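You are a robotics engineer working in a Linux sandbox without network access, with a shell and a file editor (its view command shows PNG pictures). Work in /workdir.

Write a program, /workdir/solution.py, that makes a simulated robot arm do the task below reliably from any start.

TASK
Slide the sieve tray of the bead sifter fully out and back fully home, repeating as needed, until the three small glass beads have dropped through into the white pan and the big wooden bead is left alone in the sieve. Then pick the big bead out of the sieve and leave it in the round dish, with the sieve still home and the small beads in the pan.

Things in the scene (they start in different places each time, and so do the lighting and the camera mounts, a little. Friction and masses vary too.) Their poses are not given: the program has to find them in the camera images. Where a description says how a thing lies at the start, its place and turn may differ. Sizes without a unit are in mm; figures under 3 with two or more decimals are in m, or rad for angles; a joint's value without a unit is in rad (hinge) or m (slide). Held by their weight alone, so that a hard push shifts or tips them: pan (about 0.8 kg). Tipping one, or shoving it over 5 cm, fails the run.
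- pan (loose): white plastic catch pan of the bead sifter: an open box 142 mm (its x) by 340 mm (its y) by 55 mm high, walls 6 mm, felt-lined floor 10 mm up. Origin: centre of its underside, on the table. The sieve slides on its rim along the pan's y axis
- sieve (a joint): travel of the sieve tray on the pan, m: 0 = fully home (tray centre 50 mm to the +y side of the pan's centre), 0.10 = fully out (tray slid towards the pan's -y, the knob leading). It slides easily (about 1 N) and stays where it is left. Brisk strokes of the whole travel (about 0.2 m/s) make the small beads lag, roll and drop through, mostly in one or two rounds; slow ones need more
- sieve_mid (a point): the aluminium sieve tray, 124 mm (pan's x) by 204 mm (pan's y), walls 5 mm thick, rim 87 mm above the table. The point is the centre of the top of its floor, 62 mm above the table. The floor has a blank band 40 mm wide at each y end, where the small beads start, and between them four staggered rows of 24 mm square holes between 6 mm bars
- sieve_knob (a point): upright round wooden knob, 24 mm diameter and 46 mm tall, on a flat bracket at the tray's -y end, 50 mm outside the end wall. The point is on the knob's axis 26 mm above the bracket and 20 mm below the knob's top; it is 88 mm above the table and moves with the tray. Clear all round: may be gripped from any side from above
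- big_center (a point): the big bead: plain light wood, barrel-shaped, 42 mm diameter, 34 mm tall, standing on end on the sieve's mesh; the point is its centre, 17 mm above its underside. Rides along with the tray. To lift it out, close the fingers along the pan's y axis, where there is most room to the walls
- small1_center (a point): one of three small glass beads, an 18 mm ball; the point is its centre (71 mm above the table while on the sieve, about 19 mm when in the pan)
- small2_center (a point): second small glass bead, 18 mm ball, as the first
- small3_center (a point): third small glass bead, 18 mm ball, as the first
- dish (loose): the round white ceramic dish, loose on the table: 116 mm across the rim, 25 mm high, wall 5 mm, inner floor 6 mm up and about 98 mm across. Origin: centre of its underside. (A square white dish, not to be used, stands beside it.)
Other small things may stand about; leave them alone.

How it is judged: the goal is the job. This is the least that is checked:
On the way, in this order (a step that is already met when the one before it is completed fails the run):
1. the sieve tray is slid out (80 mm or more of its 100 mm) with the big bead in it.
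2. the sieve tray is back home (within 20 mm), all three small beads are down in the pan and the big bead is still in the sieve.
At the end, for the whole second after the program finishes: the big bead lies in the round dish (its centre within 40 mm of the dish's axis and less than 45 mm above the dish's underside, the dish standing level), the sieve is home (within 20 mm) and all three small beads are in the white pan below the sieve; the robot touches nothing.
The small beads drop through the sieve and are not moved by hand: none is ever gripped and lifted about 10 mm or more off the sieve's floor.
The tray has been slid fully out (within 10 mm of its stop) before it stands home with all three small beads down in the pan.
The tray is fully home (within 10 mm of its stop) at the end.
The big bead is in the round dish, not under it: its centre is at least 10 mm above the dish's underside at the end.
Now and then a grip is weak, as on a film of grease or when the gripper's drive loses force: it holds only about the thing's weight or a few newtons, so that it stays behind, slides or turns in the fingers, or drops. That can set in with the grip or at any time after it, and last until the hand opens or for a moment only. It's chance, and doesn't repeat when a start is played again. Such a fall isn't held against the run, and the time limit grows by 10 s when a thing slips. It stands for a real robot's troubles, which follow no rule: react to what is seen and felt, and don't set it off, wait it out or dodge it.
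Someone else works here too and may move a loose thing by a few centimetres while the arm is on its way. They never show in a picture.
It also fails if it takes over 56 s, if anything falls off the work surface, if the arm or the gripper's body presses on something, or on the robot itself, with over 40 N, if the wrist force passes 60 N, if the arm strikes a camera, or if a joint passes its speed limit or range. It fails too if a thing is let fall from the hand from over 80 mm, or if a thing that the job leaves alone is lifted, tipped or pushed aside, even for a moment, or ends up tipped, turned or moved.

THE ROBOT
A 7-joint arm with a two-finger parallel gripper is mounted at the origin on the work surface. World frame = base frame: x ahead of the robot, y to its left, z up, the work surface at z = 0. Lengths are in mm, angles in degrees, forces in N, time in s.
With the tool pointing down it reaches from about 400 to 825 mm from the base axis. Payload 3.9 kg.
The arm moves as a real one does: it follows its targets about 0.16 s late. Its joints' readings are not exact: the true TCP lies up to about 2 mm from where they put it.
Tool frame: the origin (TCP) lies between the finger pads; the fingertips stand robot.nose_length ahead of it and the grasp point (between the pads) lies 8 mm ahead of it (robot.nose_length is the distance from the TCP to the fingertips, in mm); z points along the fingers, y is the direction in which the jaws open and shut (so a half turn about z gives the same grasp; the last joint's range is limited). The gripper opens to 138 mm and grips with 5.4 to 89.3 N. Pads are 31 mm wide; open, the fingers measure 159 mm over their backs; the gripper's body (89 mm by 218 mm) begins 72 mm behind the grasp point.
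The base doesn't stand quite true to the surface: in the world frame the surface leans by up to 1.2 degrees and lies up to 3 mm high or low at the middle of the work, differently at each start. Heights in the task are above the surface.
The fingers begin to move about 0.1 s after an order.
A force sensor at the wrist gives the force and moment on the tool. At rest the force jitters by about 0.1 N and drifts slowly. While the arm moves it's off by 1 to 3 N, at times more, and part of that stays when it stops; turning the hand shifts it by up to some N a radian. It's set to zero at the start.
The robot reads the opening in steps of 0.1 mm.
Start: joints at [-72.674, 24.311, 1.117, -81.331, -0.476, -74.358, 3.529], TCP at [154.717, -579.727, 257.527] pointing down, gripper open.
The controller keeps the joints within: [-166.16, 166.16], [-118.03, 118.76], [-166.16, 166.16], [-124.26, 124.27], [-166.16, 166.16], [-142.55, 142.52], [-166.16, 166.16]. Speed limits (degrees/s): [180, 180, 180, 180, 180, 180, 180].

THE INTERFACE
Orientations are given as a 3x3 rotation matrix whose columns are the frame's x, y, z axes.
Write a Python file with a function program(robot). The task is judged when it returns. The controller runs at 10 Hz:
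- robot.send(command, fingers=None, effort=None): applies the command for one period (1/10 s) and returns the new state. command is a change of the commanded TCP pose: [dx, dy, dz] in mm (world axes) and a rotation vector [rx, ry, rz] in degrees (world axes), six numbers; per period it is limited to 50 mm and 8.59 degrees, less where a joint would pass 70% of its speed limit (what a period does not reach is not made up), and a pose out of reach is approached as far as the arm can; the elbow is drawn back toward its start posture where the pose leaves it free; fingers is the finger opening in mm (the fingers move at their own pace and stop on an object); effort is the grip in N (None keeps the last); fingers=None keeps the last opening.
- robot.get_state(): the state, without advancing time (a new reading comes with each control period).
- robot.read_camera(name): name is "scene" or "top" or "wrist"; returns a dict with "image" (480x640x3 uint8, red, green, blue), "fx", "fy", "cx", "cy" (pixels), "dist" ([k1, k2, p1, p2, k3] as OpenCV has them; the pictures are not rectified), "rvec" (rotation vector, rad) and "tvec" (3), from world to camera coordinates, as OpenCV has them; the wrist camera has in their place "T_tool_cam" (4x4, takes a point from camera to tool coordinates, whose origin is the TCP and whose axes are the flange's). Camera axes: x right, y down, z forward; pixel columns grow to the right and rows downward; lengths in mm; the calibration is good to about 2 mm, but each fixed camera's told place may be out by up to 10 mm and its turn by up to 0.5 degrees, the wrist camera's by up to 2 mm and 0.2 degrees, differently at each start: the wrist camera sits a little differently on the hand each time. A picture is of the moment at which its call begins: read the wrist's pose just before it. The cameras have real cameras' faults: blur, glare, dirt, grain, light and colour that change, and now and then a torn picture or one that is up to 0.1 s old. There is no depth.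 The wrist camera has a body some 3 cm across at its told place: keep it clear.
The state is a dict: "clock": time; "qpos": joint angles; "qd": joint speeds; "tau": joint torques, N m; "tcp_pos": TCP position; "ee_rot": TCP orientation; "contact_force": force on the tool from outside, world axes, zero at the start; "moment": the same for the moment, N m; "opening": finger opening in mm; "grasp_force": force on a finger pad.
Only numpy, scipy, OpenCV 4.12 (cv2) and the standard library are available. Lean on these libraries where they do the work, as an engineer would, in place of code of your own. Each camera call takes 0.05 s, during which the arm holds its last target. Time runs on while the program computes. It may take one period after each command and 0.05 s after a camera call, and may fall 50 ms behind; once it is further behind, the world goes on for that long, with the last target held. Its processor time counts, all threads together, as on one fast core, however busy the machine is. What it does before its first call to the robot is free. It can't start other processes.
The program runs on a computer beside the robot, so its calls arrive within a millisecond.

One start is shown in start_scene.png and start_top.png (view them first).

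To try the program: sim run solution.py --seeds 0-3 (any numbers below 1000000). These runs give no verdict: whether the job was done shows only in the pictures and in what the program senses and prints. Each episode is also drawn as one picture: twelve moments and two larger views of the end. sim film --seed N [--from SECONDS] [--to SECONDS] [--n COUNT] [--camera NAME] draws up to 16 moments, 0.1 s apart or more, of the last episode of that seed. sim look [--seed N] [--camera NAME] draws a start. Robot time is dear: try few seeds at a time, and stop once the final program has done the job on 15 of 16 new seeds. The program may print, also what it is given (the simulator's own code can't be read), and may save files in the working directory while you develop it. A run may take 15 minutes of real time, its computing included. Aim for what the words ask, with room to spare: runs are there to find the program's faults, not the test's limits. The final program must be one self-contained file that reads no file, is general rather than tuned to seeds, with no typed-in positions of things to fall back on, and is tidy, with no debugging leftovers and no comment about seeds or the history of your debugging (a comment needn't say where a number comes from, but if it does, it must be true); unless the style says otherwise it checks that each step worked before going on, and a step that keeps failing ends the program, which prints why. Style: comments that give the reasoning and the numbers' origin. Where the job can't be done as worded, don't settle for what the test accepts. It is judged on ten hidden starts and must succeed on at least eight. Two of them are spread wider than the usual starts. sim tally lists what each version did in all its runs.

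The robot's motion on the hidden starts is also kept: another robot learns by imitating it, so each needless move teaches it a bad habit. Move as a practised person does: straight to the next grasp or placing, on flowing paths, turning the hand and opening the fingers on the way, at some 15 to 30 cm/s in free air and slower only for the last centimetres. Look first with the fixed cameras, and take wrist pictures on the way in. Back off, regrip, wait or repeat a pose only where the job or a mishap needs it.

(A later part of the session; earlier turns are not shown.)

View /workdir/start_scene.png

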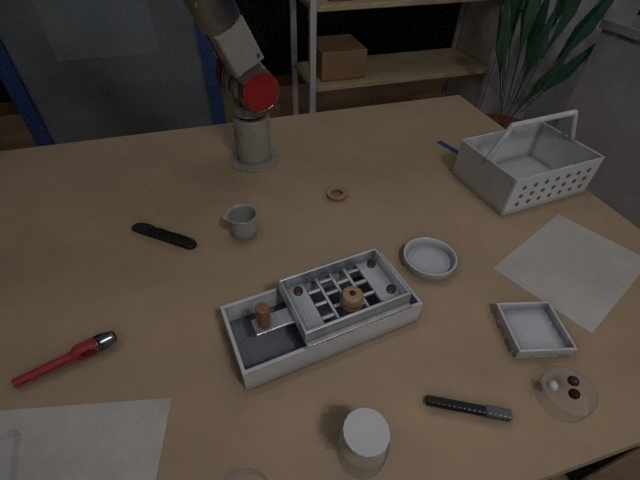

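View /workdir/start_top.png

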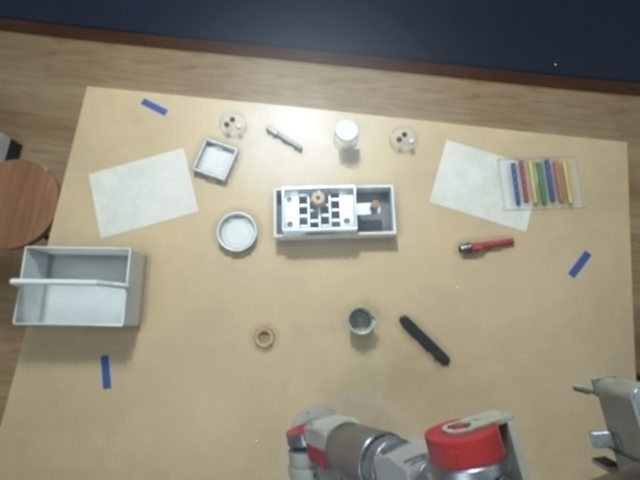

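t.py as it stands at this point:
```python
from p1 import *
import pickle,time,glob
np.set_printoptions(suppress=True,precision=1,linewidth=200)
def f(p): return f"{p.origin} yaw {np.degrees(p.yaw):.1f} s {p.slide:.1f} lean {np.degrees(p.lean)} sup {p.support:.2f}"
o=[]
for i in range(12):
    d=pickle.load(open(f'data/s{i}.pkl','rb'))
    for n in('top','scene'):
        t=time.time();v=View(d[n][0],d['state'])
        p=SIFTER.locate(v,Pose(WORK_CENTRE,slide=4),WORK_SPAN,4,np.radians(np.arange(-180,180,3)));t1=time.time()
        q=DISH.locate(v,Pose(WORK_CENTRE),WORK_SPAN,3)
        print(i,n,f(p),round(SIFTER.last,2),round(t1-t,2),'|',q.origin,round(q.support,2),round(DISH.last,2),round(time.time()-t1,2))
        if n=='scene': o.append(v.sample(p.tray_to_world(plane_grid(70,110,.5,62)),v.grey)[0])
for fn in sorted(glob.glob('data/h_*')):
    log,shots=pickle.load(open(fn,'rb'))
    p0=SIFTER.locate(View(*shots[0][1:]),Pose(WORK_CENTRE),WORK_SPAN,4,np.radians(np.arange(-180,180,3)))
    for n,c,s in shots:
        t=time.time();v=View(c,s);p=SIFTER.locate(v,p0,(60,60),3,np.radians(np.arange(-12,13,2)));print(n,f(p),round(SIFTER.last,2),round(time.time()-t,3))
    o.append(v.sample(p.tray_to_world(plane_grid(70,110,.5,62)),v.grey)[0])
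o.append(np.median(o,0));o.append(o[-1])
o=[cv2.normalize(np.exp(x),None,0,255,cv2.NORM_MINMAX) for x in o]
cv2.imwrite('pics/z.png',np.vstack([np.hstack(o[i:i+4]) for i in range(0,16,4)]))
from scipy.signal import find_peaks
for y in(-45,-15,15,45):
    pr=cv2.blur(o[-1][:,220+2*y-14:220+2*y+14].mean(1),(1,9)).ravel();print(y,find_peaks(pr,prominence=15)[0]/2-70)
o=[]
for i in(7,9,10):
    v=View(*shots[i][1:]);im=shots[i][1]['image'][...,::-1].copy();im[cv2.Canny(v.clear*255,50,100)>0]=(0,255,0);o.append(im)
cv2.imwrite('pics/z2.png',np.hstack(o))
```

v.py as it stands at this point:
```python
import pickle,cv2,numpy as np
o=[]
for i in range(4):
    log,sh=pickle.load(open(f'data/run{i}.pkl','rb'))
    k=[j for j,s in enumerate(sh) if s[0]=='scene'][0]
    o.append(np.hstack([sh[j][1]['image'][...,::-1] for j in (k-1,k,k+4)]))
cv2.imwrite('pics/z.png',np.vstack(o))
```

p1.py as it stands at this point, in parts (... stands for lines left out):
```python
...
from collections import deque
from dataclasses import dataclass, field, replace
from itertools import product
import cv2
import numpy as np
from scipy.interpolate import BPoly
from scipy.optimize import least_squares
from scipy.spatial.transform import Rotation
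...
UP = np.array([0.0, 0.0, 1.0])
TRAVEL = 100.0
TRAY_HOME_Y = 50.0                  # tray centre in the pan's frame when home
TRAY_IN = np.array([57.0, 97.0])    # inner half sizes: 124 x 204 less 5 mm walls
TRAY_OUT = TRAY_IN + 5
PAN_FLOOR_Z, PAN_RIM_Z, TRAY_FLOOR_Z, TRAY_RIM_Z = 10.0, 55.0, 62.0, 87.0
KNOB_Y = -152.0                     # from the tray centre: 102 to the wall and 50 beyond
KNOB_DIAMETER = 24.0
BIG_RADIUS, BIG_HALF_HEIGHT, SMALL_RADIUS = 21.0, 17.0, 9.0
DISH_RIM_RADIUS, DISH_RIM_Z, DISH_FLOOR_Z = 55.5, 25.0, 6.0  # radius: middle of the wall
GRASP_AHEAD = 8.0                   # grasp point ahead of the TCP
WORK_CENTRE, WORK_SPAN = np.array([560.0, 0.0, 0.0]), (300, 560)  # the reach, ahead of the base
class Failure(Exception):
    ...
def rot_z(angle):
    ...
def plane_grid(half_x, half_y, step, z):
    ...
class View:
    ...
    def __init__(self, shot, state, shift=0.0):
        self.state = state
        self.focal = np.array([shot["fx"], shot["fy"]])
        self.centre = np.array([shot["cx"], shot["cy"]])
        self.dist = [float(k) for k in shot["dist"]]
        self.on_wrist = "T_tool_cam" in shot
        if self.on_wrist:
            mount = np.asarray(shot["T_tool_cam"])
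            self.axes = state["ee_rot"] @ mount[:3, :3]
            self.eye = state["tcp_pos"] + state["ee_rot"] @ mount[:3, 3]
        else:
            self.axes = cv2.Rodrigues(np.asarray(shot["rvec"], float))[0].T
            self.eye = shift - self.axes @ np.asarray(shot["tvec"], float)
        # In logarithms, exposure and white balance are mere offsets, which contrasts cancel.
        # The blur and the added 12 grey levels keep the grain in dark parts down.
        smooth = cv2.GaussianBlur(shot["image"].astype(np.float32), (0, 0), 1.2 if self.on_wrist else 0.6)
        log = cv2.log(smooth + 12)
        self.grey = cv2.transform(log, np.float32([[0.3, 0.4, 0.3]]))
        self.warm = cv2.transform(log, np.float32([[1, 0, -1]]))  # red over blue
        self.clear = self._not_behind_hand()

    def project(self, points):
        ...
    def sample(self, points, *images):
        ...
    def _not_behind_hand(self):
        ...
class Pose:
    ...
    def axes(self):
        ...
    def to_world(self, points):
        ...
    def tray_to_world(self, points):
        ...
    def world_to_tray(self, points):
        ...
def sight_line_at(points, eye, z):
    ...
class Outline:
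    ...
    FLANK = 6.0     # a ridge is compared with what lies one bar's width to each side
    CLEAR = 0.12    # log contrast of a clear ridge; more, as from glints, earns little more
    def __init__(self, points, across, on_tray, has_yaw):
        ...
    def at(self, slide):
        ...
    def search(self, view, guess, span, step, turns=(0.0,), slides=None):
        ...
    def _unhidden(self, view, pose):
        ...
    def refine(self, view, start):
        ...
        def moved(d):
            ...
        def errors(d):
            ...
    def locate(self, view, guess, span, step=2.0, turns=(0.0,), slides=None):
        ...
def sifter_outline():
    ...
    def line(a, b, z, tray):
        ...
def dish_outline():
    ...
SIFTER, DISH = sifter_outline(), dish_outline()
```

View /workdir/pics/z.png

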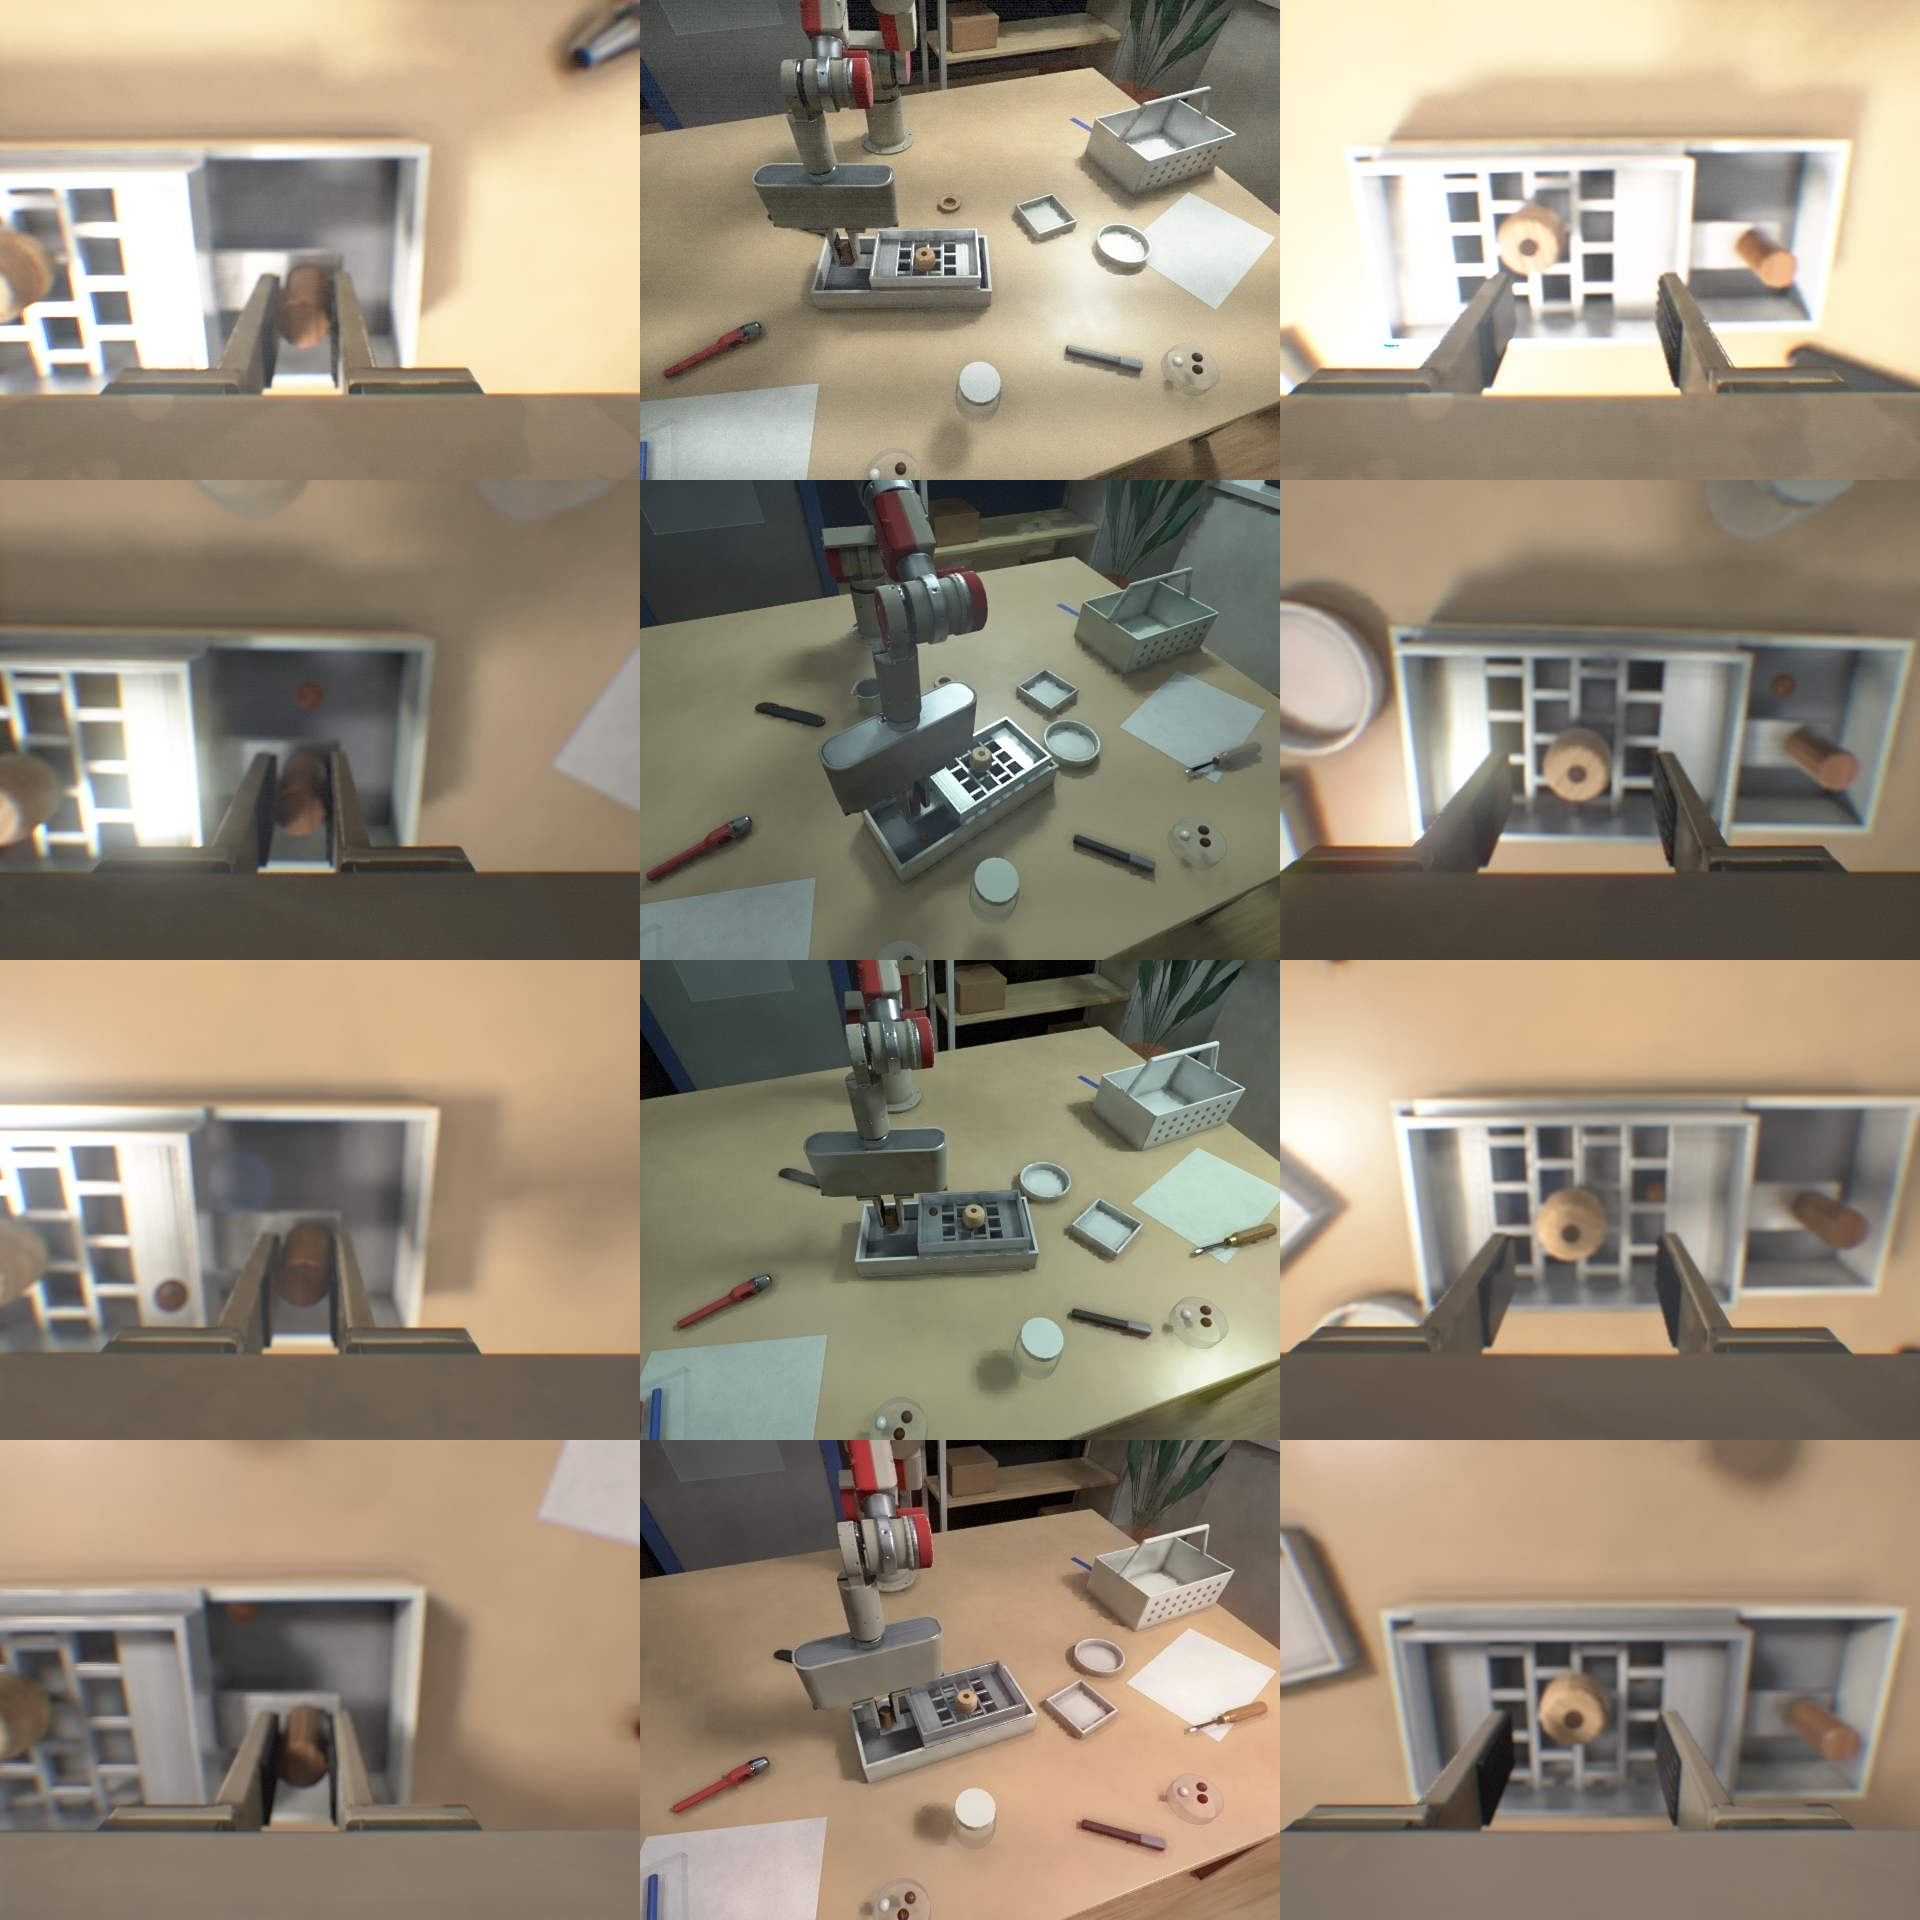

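```bash
cd /workdir; cat > t2.py <<'E'
exec(open('p1.py').read()+open('p2.py').read())
import pickle
def loc(v,p0=None):
    if p0 is None: return SIFTER.locate(v,Pose(WORK_CENTRE,slide=4),WORK_SPAN,4,np.radians(np.arange(-30,30,3)))
    return SIFTER.locate(v,p0,(40,40),3,np.radians([-2,0,2]),(0,6))
V=[]
for i in range(12):
    d=pickle.load(open(f'data/s{i}.pkl','rb'));c=d['scene'][0];v=View(c,d['state']);V.append((c,v,loc(v)))
for i in range(4):
    log,sh=pickle.load(open(f'data/run{i}.pkl','rb'))
    k=[j for j,s in enumerate(sh) if s[0]=='scene'][0]
    for j in (4,k-1,k,k+1,k+3,k+4):
        v=View(*sh[j][1:]);V.append((sh[j][1],v,loc(v,V[i][2])))
o=[]
for c,v,p in V:
    g=p.tray_to_world(plane_grid(66,106,.7,70))
    r,gg,b,w,seen=v.sample(g,*cv2.split(c['image']),v.warm)
    w=np.clip((w-np.median(w[seen]))*300+70,0,255).astype('uint8')*seen
    o.append(np.vstack([np.dstack([b,gg,r]),np.dstack([w]*3)]))
cv2.imwrite('pics/z.png',np.vstack([np.hstack(o[i:i+6]) for i in range(0,36,6)]))
E
python3 t2.py
```

View /workdir/pics/z.png

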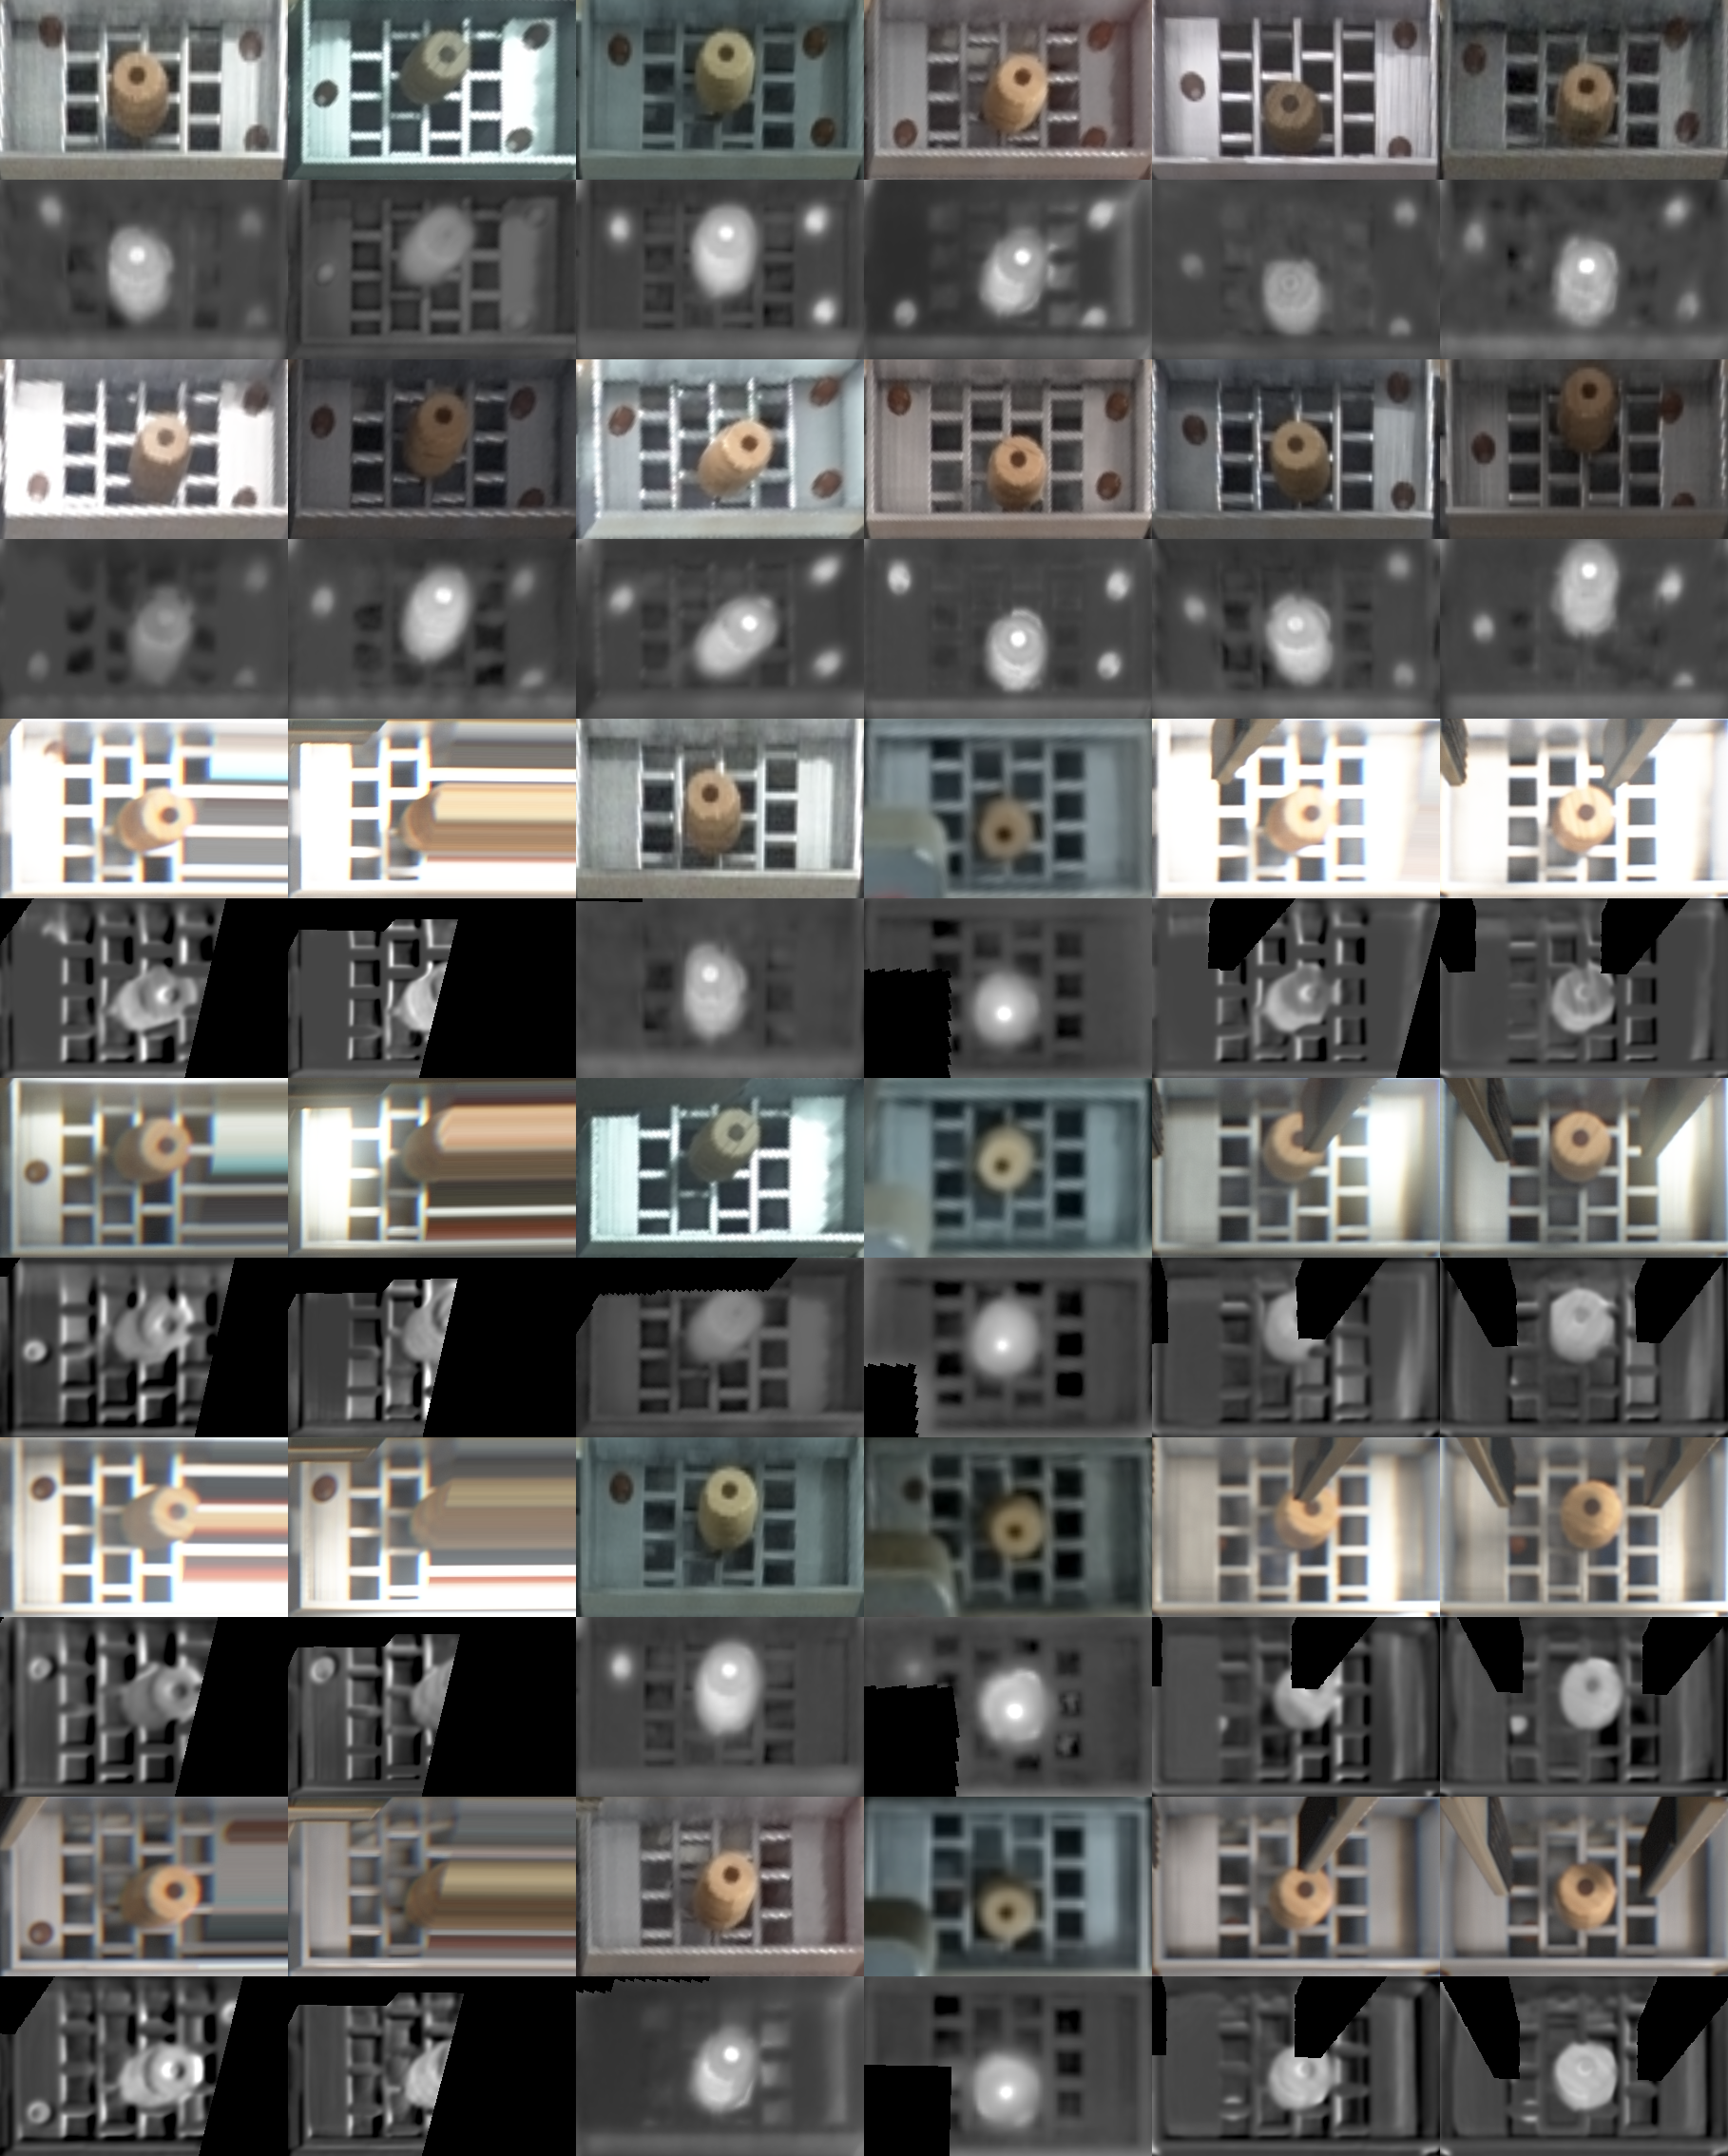

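```bash
cd /workdir; cat > p2.py <<'E'


# ---------------------------------------------------------------- beads

def circle(count):
    angles = np.linspace(0, 2 * np.pi, count, endpoint=False)
    return np.stack([np.cos(angles), np.sin(angles), np.zeros(count)], 1)


# The big bead about its centre; that its ends are some 34 mm across was read from the pictures.
BARREL = np.vstack([r * circle(24) + z * UP for r, z in ((17, -17), (20, -8), (21, 0), (20, 8), (17, 17))])
CELL = 1.5  # mm per pixel of the plan views in which beads are sought


def disc(radius):
    return cv2.getStructuringElement(cv2.MORPH_ELLIPSE, (2 * round(radius / CELL) + 1,) * 2)


def silhouette(body, eye, grid):
    """Mask of the cells of a plan view that a convex body covers, as seen from the eye."""
    cells = (sight_line_at(body, eye, grid[0, 0, 2]) - grid[0, 0, :2]) / CELL
    hull = cv2.convexHull(np.round(cells[:, ::-1]).astype(np.int32))
    return cv2.fillConvexPoly(np.zeros(grid.shape[:2], np.uint8), hull, 1)


def mean_under(kernel, image):
    return cv2.filter2D(image.astype(np.float32), -1, kernel / kernel.sum(), borderType=cv2.BORDER_CONSTANT)


def find_wood(view, frame, floor_z, rim_z, half, inside):
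    """The big bead's centre in a grey or white container, in the container's frame, or None.
    inside(xy, margin) tells what lies within the walls by that margin."""
    grid = plane_grid(half[0] + 20, half[1] + 20, CELL, floor_z + BIG_HALF_HEIGHT)
    eye = (view.eye - frame.origin) @ frame.axes
    warm, seen = view.sample(frame.to_world(grid), view.warm)
    seen &= inside(sight_line_at(grid, eye, rim_z), -2)
    if seen.sum() * CELL ** 2 < 4000:  # three beads' area, so that the bead cannot pass for the background
        return None
    # In the pictures the wood is 0.25 to 0.6 warmer than its container.
    warm -= np.percentile(warm[seen], 35)
    divide = np.clip(np.percentile(warm[seen], 97) / 2, 0.12, 0.25)
    wood = np.tanh(2 * (warm - divide) / divide) * seen
    spot = np.array([0, 0, grid[0, 0, 2]])
    for _ in range(2):  # the second pass has the silhouette right for the place found
        inner = silhouette(BARREL, eye - spot, plane_grid(48, 48, CELL, 0))
        filled = mean_under(inner, wood)
        score = filled - 0.5 * mean_under(cv2.dilate(inner, disc(5)) - inner, wood)
        score[~inside(grid[..., :2], BIG_HALF_HEIGHT - 2)] = -np.inf
        cell = np.unravel_index(score.argmax(), score.shape)
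        spot = grid[cell].astype(float)
    print('    big', view.on_wrist, spot, round(filled[cell],2)) #DBG
    return spot if filled[cell] > 0.45 else None


def in_tray(xy, margin):
    return (np.abs(xy) < TRAY_IN - margin).all(-1)


def big_bead_in_tray(view, pose):
    frame = replace(pose, origin=pose.tray_to_world(np.zeros(3)))
    return find_wood(view, frame, TRAY_FLOOR_Z, TRAY_RIM_Z, TRAY_IN, in_tray)


SMALL_GRID = plane_grid(*(TRAY_IN + 12), CELL, TRAY_FLOOR_Z + SMALL_RADIUS - 1)


def amber_spots(view, pose, big):
    """For each cell of SMALL_GRID, how much it looks like a small bead; nan where out of sight."""
    eye = pose.world_to_tray(view.eye)
    warm, grey, seen = view.sample(pose.tray_to_world(SMALL_GRID), view.warm, view.grey)
    seen &= in_tray(sight_line_at(SMALL_GRID, eye, TRAY_RIM_Z), 0.5)
    if big is not None:
        seen &= cv2.dilate(silhouette(BARREL + big, eye, SMALL_GRID), disc(6)) == 0
    on_metal = np.abs(sight_line_at(SMALL_GRID, eye, TRAY_FLOOR_Z)[..., 1]) > MESH_HALF + 2

    def stands_out(image, usable):
        """A bead's core against the second highest of eight places around it: edges, streaks
        of glare and shadows all have several neighbours like themselves."""
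        share = mean_under(disc(6), usable)
        core = mean_under(disc(6), image * usable) / np.maximum(share, 0.01)
        core[share < 0.4] = -99
        steps = np.round(circle(8)[:, :2] * 16 / CELL).astype(int)
        around = np.sort([np.roll(core, step, (0, 1)) for step in steps], 0)
        return np.where((share >= 0.4) & (around[-3] > -99), core - around[-2], np.nan)

    # Amber is warm. On the blank bands it is also dark, which still shows when glare bleaches it.
    darkness = np.nan_to_num(stands_out(-grey, seen & on_metal))
    score = stands_out(warm, seen) + 0.25 * np.clip(darkness, 0, 1)
    return np.where(in_tray(SMALL_GRID[..., :2], SMALL_RADIUS - 3), score, np.nan)
E
sed -i 's/^TRAY_OUT = .*/&\nMESH_HALF = 57.0                    # the holes end here, along y, and the blank bands begin/' p1.py
python3 - <<'E'
s=open('t2.py').read()
s=s[:s.index('o=[]')]+'''
from scipy.ndimage import maximum_filter
for c,v,p in V:
    b=big_bead_in_tray(v,p)
    if b is None: b=pb
    pb=b
    s=np.nan_to_num(amber_spots(v,p,b));m=np.argwhere((s==maximum_filter(s,15))&(s>.03))
    print(int(c['fx']),*[f'{s[i,j]:.2f}@{SMALL_GRID[i,j,0]:.0f},{SMALL_GRID[i,j,1]:.0f}' for i,j in sorted(m,key=lambda k:-s[tuple(k)])[:6]])
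'''
s=s.replace("for i in range(4):","for i in range(12):\n    d=pickle.load(open(f'data/s{i}.pkl','rb'));c=d['top'][0];v=View(c,d['state']);V.append((c,v,loc(v)))\nfor i in range(4):")
open('t3.py','w').write(s)
E
python3 t3.py | paste - -
```

```text
    big False [10.5 -3.  79. ] 0.81	381 0.36@-45,-68 0.26@34,84 0.17@-36,78 0.10@45,-6 0.06@12,-30 0.04@-8,-30
    big False [-12.   -1.5  79. ] 0.75	381 0.29@2,-76 0.19@38,63 0.10@-12,33 0.08@34,-2 0.07@-24,-38 0.06@14,26
    big False [-6.  3. 79.] 0.81	381 0.51@30,76 0.46@-36,70 0.46@-30,-74 0.06@20,-9 0.05@16,32 0.03@-30,-33
    big False [12.   1.5 79. ] 0.75	381 0.42@32,-75 0.38@-42,69 0.34@36,63 0.16@4,38 0.12@-18,33 0.09@36,39
    big False [25.5  0.  79. ] 0.8	381 0.36@44,76 0.31@-42,81 0.27@-4,-76 0.04@-42,-46 0.03@-27,44 0.03@48,-87
    big False [18.   1.5 79. ] 0.8	381 0.40@-45,66 0.28@-22,-81 0.26@26,78 0.07@-46,-58 0.06@44,34 0.06@30,-21
    big False [13.5 10.5 79. ] 0.54	381 0.26@38,75 0.23@27,-78 0.19@-38,82 0.04@-34,-3 0.04@42,-36 0.03@27,-27
    big False [-1.5  0.  79. ] 0.74	381 0.35@-20,-81 0.27@36,74 0.27@-34,68 0.06@24,33 0.06@-36,30 0.05@36,3
    big False [13.5  4.5 79. ] 0.71	381 0.45@-42,76 0.43@26,80 0.38@-21,-72 0.05@32,-33 0.04@39,26 0.03@-34,18
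    big False [22.5  6.  79. ] 0.76	381 0.47@-39,-80 0.45@26,75 0.44@-32,82 0.04@-50,57 0.04@46,32 0.03@39,-90
    big False [15.   4.5 79. ] 0.84	381 0.37@-15,-75 0.34@34,80 0.33@-45,75 0.07@2,-26 0.07@-4,28 0.07@26,28
    big False [-19.5   1.5  79. ] 0.78	381 0.43@-2,-74 0.41@-32,64 0.32@40,74 0.05@34,-88 0.05@-2,21 0.04@-45,-58
    big False [13.5 -1.5 79. ] 0.9	426 0.18@-44,-64 0.11@39,88 0.10@26,24 0.10@4,24 0.09@-12,-3 0.05@26,-27
    big False [-15.   -1.5  79. ] 0.86	426 0.19@14,-14 0.16@15,3 0.16@38,63 0.16@-39,76 0.13@4,-78 0.12@-50,2
    big False [-9.   4.5 79. ] 0.86	426 0.28@36,78 0.23@-28,-76 0.20@20,-4 0.20@20,16 0.17@-33,70 0.15@4,-20
    big False [ 9.   1.5 79. ] 0.86	426 0.22@44,58 0.22@38,12 0.15@38,-9 0.11@-39,68 0.07@2,27 0.07@39,-78
    big False [24.  0. 79.] 0.88	426 0.24@-39,80 0.22@0,-74 0.21@46,75 0.08@42,22 0.06@-2,-3 0.06@38,-26
    big False [22.5  0.  79. ] 0.87	426 0.11@2,24 0.11@27,-34 0.09@36,26 0.08@16,33 0.08@-50,34 0.07@-42,60
    big False [24.  9. 79.] 0.87	426 0.25@44,74 0.25@-34,81 0.22@28,-78 0.20@2,-2 0.14@2,21 0.09@-45,-87
    big False [-3. -3. 79.] 0.87	426 0.21@26,-12 0.18@-32,62 0.17@-18,-81 0.17@48,74 0.10@16,21 0.07@-45,90
    big False [15.   1.5 79. ] 0.87	426 0.18@-38,76 0.16@30,76 0.14@44,12 0.13@-18,-75 0.12@8,27 0.09@-10,-4
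    big False [25.5  1.5 79. ] 0.88	426 0.21@-30,81 0.19@-34,-81 0.18@30,75 0.15@16,26 0.13@38,26 0.05@21,-27
    big False [24.   4.5 79. ] 0.87	426 0.23@0,-4 0.21@-44,75 0.20@0,15 0.19@-12,-74 0.16@36,81 0.07@-50,-58
    big False [-19.5   0.   79. ] 0.89	426 0.13@-28,63 0.12@46,72 0.12@2,-75 0.06@8,-9 0.06@-28,26 0.05@-6,26
    big True [10.5  0.  79. ] 0.39	391 0.32@-26,-26 0.27@-44,-63 0.24@46,2 0.23@50,32 0.21@2,34 0.18@20,-10
    big True [12.  -1.5 79. ] 0.24	391 0.35@-24,-27 0.33@15,-10 0.19@-48,-28 0.11@-34,-56 0.10@-6,-57 0.09@33,-34
    big False [10.5 -4.5 79. ] 0.79	381 0.11@45,88 0.10@-46,-90 0.07@-46,-72 0.07@15,-30 0.06@-50,64 0.05@42,18
    big False [12. -3. 79.] 0.86	426 0.11@27,-40 0.11@24,22 0.10@24,-28 0.09@4,22 0.08@-14,-4 0.08@-3,-40
    big True [12.  -1.5 79. ] 0.34	391 0.26@-22,-26 0.21@44,2 0.21@-3,-24 0.20@24,27 0.16@27,-26 0.16@-26,33
    big True [12. -3. 79.] 0.76	391 0.15@45,86 0.13@-45,-74 0.11@2,30 0.08@39,8 0.07@28,30 0.05@-44,-21
    big True [-10.5   1.5  79. ] 0.39	391 0.47@3,-81 0.45@45,0 0.38@-27,28 0.25@42,32 0.24@-15,-56 0.20@-27,8
    big True [-12.   0.  79.] 0.26	391 0.22@-20,-8 0.21@45,-56 0.20@33,-28 0.20@-38,4 0.17@-48,-22 0.15@-39,16
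    big False [-10.5  -1.5  79. ] 0.67	381 0.13@-12,33 0.09@-40,-78 0.08@39,24 0.08@34,-2 0.07@-24,-38 0.07@14,26
    big False [-6. -3. 79.] 0.89	426 0.16@-32,-3 0.12@-28,16 0.11@46,-63 0.10@14,-90 0.10@-26,-28 0.10@-3,-39
    big True [-10.5  -4.5  79. ] 0.53	391 0.18@33,34 0.15@44,81 0.13@14,9 0.11@-21,32 0.11@4,34 0.10@40,9
    big True [-13.5  -3.   79. ] 0.84	391 0.15@-27,39 0.15@28,42 0.15@-36,-90 0.13@-48,90 0.12@45,84 0.12@4,40
    big True [-7.5  9.  79. ] 0.11	391 0.43@-22,-27 0.36@27,33 0.32@-28,-78 0.23@-45,2 0.21@-50,30 0.21@9,33
    big True [-7.5  7.5 79. ] 0.17	391 0.41@-21,-28 0.37@-30,-81 0.31@26,2 0.20@-42,-26 0.12@42,-58 0.12@42,-2
    big False [-6.   4.5 79. ] 0.84	381 0.47@-30,-74 0.07@-40,84 0.06@15,32 0.06@20,-8 0.05@34,88 0.03@-36,44
    big False [-9.   4.5 79. ] 0.85	426 0.29@-27,-69 0.24@20,16 0.23@20,-4 0.08@-27,26 0.07@-39,0 0.06@48,90
    big True [-4.5  6.  79. ] 0.58	391 0.17@40,6 0.13@26,30 0.12@-46,44 0.11@50,34 0.10@-44,75 0.09@12,-56
    big True [-6.   4.5 79. ] 0.86	391 0.23@12,-48 0.13@-14,34 0.13@-36,84 0.13@50,34 0.10@45,78 0.10@-50,-88
    big True [10.5  4.5 79. ] 0.66	391 0.48@-39,66 0.35@44,2 0.25@32,-80 0.22@44,32 0.19@-39,0 0.17@32,-30
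    big True [10.5  1.5 79. ] 0.27	391 0.17@45,-63 0.15@50,-90 0.14@36,-28 0.12@-34,0 0.10@18,-27 0.10@-22,-22
    big False [12.  0. 79.] 0.77	381 0.19@34,88 0.18@8,32 0.13@-21,39 0.09@-45,90 0.08@36,39 0.06@-50,-90
    big False [10.5 -3.  79. ] 0.89	426 0.20@39,8 0.11@6,-40 0.10@3,22 0.10@39,-14 0.09@-44,88 0.05@33,-28
    big True [12.   1.5 79. ] 0.77	391 0.29@-21,30 0.22@26,28 0.16@39,4 0.12@-42,80 0.12@46,-90 0.11@38,76
    big True [12.  0. 79.] 0.85	391 0.23@-18,80 0.13@40,-39 0.12@8,28 0.11@-18,38 0.10@44,81 0.10@-42,42
```

```bash
cd /workdir; cat > t4.py <<'E'
import pickle,cv2,numpy as np
np.set_printoptions(suppress=True,precision=4,linewidth=200)
for i in range(4):
    log,sh=pickle.load(open(f'data/run{i}.pkl','rb'))
    k=[j for j,s in enumerate(sh) if s[0]=='scene'][0]
    for j in (k-1,k,k+1,k+4):
        im=sh[j][1]['image'].astype('f4');hp=cv2.GaussianBlur(im,(0,0),1.5)-cv2.GaussianBlur(im,(0,0),5);r=[]
        ss=np.arange(.985,1.015,.0005)
        for ch in(0,2):
            e=[np.abs(cv2.warpAffine(hp[...,ch],cv2.getRotationMatrix2D((319.5,239.5),0,s),(640,480),flags=cv2.INTER_CUBIC)-hp[...,1])[10:-10,10:-10].mean() for s in ss];r.append(ss[np.argmin(e)])
        print(i,sh[j][0],np.array(r))
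E
python3 t4.py
```

```text
0 wrist [0.994 1.007]
0 scene [1.     1.0005]
0 top [1.     1.0005]
0 wrist [0.994 1.007]
1 wrist [0.994  1.0075]
1 scene [1.     1.0005]
1 top [1.     1.0005]
1 wrist [0.994  1.0075]
2 wrist [0.9935 1.0075]
2 scene [1.     1.0005]
2 top [1.     1.0005]
2 wrist [0.9935 1.0075]
3 wrist [0.994 1.007]
3 scene [1.     1.0005]
3 top [1.     1.0005]
3 wrist [0.994  1.0075]
```

```bash
cd /workdir; python3 - <<'E'
s=open('p1.py').read()
s=s.replace('''        if self.on_wrist:
            mount''','''        image = shot["image"]
        if self.on_wrist:
            # Lining up the colour planes of recorded pictures showed that this lens draws red
            # 0.6 % too large and blue 0.7 % too small. The fringes would pass for amber beads.
            image = cv2.merge([cv2.warpAffine(plane, cv2.getRotationMatrix2D((319.5, 239.5), 0, scale),
                                              (640, 480), borderMode=cv2.BORDER_REPLICATE)
                               for plane, scale in zip(cv2.split(image), (0.994, 1.0, 1.0073))])
            mount''').replace('shot["image"].astype','image.astype')
open('p1.py','w').write(s)
s=open('p2.py').read()
a=s.index("    # Amber is warm.")
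s=s[:a]+'''    # Amber is warm. On the blank bands it must be dark as well, which a reflection is not.
    warmth = stands_out(warm, seen)
    darkness = stands_out(-grey, seen & on_metal)
    on_band = np.sqrt(np.maximum(stands_out(warm, seen & on_metal) + 0.02, 0) * np.maximum(darkness, 0))
    score = np.where(ON_MESH, warmth, on_band)
    return np.where(in_tray(SMALL_GRID[..., :2], SMALL_RADIUS - 3), score, np.nan)
'''
s=s.replace("SMALL_RADIUS - 1)\n","SMALL_RADIUS - 1)\nON_MESH = np.abs(SMALL_GRID[..., 1]) < MESH_HALF + 2\n")
open('p2.py','w').write(s)
E
python3 t3.py | paste - -
```

```text
    big False [10.5 -3.  79. ] 0.81	381 0.37@-45,-68 0.28@34,84 0.18@-36,78 0.10@45,-6 0.06@45,-90 0.06@12,-30
    big False [-12.   -1.5  79. ] 0.75	381 0.27@2,-76 0.21@36,63 0.10@-12,33 0.08@34,-2 0.07@-24,-38 0.06@-39,78
    big False [-6.  3. 79.] 0.81	381 0.45@32,76 0.41@-30,-75 0.35@-34,69 0.06@20,-9 0.05@16,32 0.05@39,-90
    big False [12.   1.5 79. ] 0.75	381 0.41@32,-75 0.38@36,60 0.31@-42,68 0.16@4,38 0.12@-18,33 0.10@27,88
    big False [25.5  0.  79. ] 0.8	381 0.38@44,76 0.30@-42,81 0.28@-4,-76 0.05@48,-87 0.04@-42,-46 0.03@-27,44
    big False [18.   1.5 79. ] 0.8	381 0.41@-45,68 0.28@-22,-81 0.27@26,78 0.06@44,34 0.06@30,-21 0.05@36,-90
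    big False [13.5 10.5 79. ] 0.54	381 0.28@38,75 0.24@27,-78 0.20@-38,82 0.04@-34,-3 0.04@42,-36 0.03@27,-27
    big False [-1.5  0.  79. ] 0.74	381 0.35@-20,-81 0.28@36,72 0.26@-33,68 0.06@24,33 0.06@-36,30 0.05@36,3
    big False [13.5  4.5 79. ] 0.71	381 0.40@-42,76 0.40@26,80 0.36@-21,-72 0.05@32,-33 0.04@39,26 0.04@42,-76
    big False [22.5  6.  79. ] 0.76	381 0.38@26,74 0.38@-40,-81 0.35@-32,82 0.05@39,-90 0.04@46,32 0.04@45,-62
    big False [15.   4.5 79. ] 0.84	381 0.37@-14,-75 0.36@34,80 0.34@-46,74 0.07@2,-26 0.07@-4,28 0.07@26,28
    big False [-19.5   1.5  79. ] 0.78	381 0.43@0,-74 0.36@-33,64 0.33@40,74 0.07@36,-88 0.05@-44,-74 0.05@-45,-88
    big False [13.5 -1.5 79. ] 0.9	426 0.18@-39,-64 0.13@39,88 0.10@26,24 0.10@4,24 0.09@-12,-3 0.06@-30,88
    big False [-15.   -1.5  79. ] 0.86	426 0.19@14,-14 0.18@38,60 0.17@-39,76 0.16@15,3 0.12@-50,2 0.10@3,-75
    big False [-9.   4.5 79. ] 0.86	426 0.29@36,78 0.24@-28,-76 0.20@20,-4 0.20@20,16 0.18@-33,69 0.15@4,-20
    big False [ 9.   1.5 79. ] 0.86	426 0.26@45,60 0.22@38,12 0.15@38,-9 0.12@-39,69 0.07@34,-80 0.07@2,27
    big False [24.  0. 79.] 0.88	426 0.25@-39,80 0.23@0,-74 0.23@46,75 0.08@42,22 0.06@-2,-3 0.06@38,-26
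    big False [22.5  0.  79. ] 0.87	426 0.11@2,24 0.11@27,-34 0.09@36,26 0.08@16,33 0.08@-39,69 0.08@-50,34
    big False [24.  9. 79.] 0.87	426 0.26@44,74 0.25@-34,81 0.24@30,-78 0.20@2,-2 0.14@2,21 0.07@-45,-87
    big False [-3. -3. 79.] 0.87	426 0.21@26,-12 0.18@48,72 0.17@-32,62 0.16@-18,-81 0.10@16,21 0.06@-8,24
    big False [15.   1.5 79. ] 0.87	426 0.19@-39,76 0.18@30,76 0.14@44,12 0.14@-20,-75 0.12@8,27 0.09@-10,-4
    big False [25.5  1.5 79. ] 0.88	426 0.23@-30,81 0.21@-34,-81 0.20@30,75 0.15@16,26 0.13@38,26 0.05@21,-27
    big False [24.   4.5 79. ] 0.87	426 0.23@0,-4 0.22@-44,75 0.20@0,15 0.18@-12,-72 0.18@36,81 0.04@38,28
    big False [-19.5   0.   79. ] 0.89	426 0.15@-28,63 0.14@48,70 0.14@2,-74 0.06@8,-9 0.06@-28,26 0.05@-6,26
    big True [12.  -1.5 79. ] 0.67	391 0.24@-45,-62 0.09@48,3 0.08@38,30 0.07@-12,39 0.07@50,30 0.06@24,-32
    big True [12. -3. 79.] 0.33	391 0.09@-38,4 0.06@6,-28 0.06@33,-38 0.05@45,-24 0.04@-46,-26 0.04@-36,-56
    big False [10.5 -4.5 79. ] 0.79	381 0.09@45,88 0.08@-50,-88 0.08@-46,-72 0.07@-48,69 0.07@15,-30 0.06@45,-90
    big False [12. -3. 79.] 0.86	426 0.11@27,-40 0.11@24,22 0.10@24,-28 0.09@4,22 0.08@-14,-4 0.08@-3,-40
    big True [12.  -4.5 79. ] 0.52	391 0.13@-50,-86 0.10@-50,-63 0.06@26,86 0.06@-2,88 0.06@28,-28 0.05@-22,-26
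    big True [12. -3. 79.] 0.75	391 0.14@-46,-69 0.12@45,88 0.05@50,-60 0.04@-6,90 0.04@18,88 0.04@-2,-90
    big True [-10.5  -1.5  79. ] 0.72	391 0.43@3,-81 0.19@-12,-52 0.14@-28,39 0.12@-26,-22 0.10@-46,63 0.10@-50,-88
    big True [-10.5  -1.5  79. ] 0.34	391 0.17@21,0 0.16@44,-54 0.15@45,-2 0.11@48,-88 0.09@34,-22 0.07@-48,-22
    big False [-10.5  -1.5  79. ] 0.67	381 0.13@-12,33 0.08@39,24 0.08@34,-2 0.08@-38,-72 0.07@-24,-38 0.07@14,26
    big False [-6. -3. 79.] 0.89	426 0.16@-32,-3 0.12@-28,16 0.10@-26,-28 0.10@-3,-39 0.10@14,-90 0.09@48,-58
    big True [-10.5  -4.5  79. ] 0.54	391 0.15@32,39 0.10@45,86 0.09@15,14 0.07@6,39 0.07@-48,-69 0.06@-46,-90
    big True [-12.  -3.  79.] 0.81	391 0.15@28,45 0.11@3,44 0.11@45,87 0.11@-22,39 0.09@-40,-90 0.06@-42,15
    big True [-4.5  4.5 79. ] 0.52	391 0.32@-28,-75 0.14@32,32 0.08@46,-90 0.06@-39,0 0.05@0,-88 0.05@42,-58
    big True [-6.  6. 79.] 0.23	391 0.39@-30,-81 0.10@-39,-2 0.10@50,-90 0.08@38,0 0.05@-46,-32 0.04@14,-87
    big False [-6.   4.5 79. ] 0.84	381 0.43@-28,-74 0.07@-39,84 0.06@15,32 0.06@45,87 0.06@20,-8 0.05@45,-80
    big False [-9.   4.5 79. ] 0.85	426 0.31@-27,-69 0.24@20,16 0.23@20,-4 0.08@-27,26 0.07@-39,0 0.05@-9,-22
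    big True [-4.5  4.5 79. ] 0.57	391 0.08@12,-56 0.07@40,2 0.05@-44,-10 0.04@-45,42 0.04@46,-68 0.04@46,84
    big True [-4.5  4.5 79. ] 0.84	391 0.22@12,-48 0.11@-10,33 0.10@-39,86 0.10@50,33 0.08@12,26 0.07@45,81
    big True [10.5  3.  79. ] 0.82	391 0.30@-42,68 0.23@32,-76 0.10@45,0 0.08@-50,-62 0.06@40,32 0.06@-12,58
    big True [10.5  1.5 79. ] 0.34	391 0.11@50,-90 0.08@48,-63 0.05@16,-30 0.05@-36,2 0.04@34,-33 0.04@-44,-90
    big False [12.  0. 79.] 0.77	381 0.21@34,88 0.18@8,32 0.13@-21,39 0.11@-45,90 0.08@36,39 0.08@-50,-90
    big False [10.5 -3.  79. ] 0.89	426 0.20@39,8 0.11@6,-40 0.10@3,22 0.10@39,-14 0.05@33,-28 0.05@0,-88
    big True [12.  0. 79.] 0.74	391 0.10@48,-60 0.10@27,-46 0.09@45,-90 0.08@-20,28 0.06@40,84 0.06@-42,80
    big True [12.  0. 79.] 0.82	391 0.12@-21,82 0.10@36,-39 0.09@50,-66 0.07@42,84 0.07@-33,-88 0.06@50,60
```

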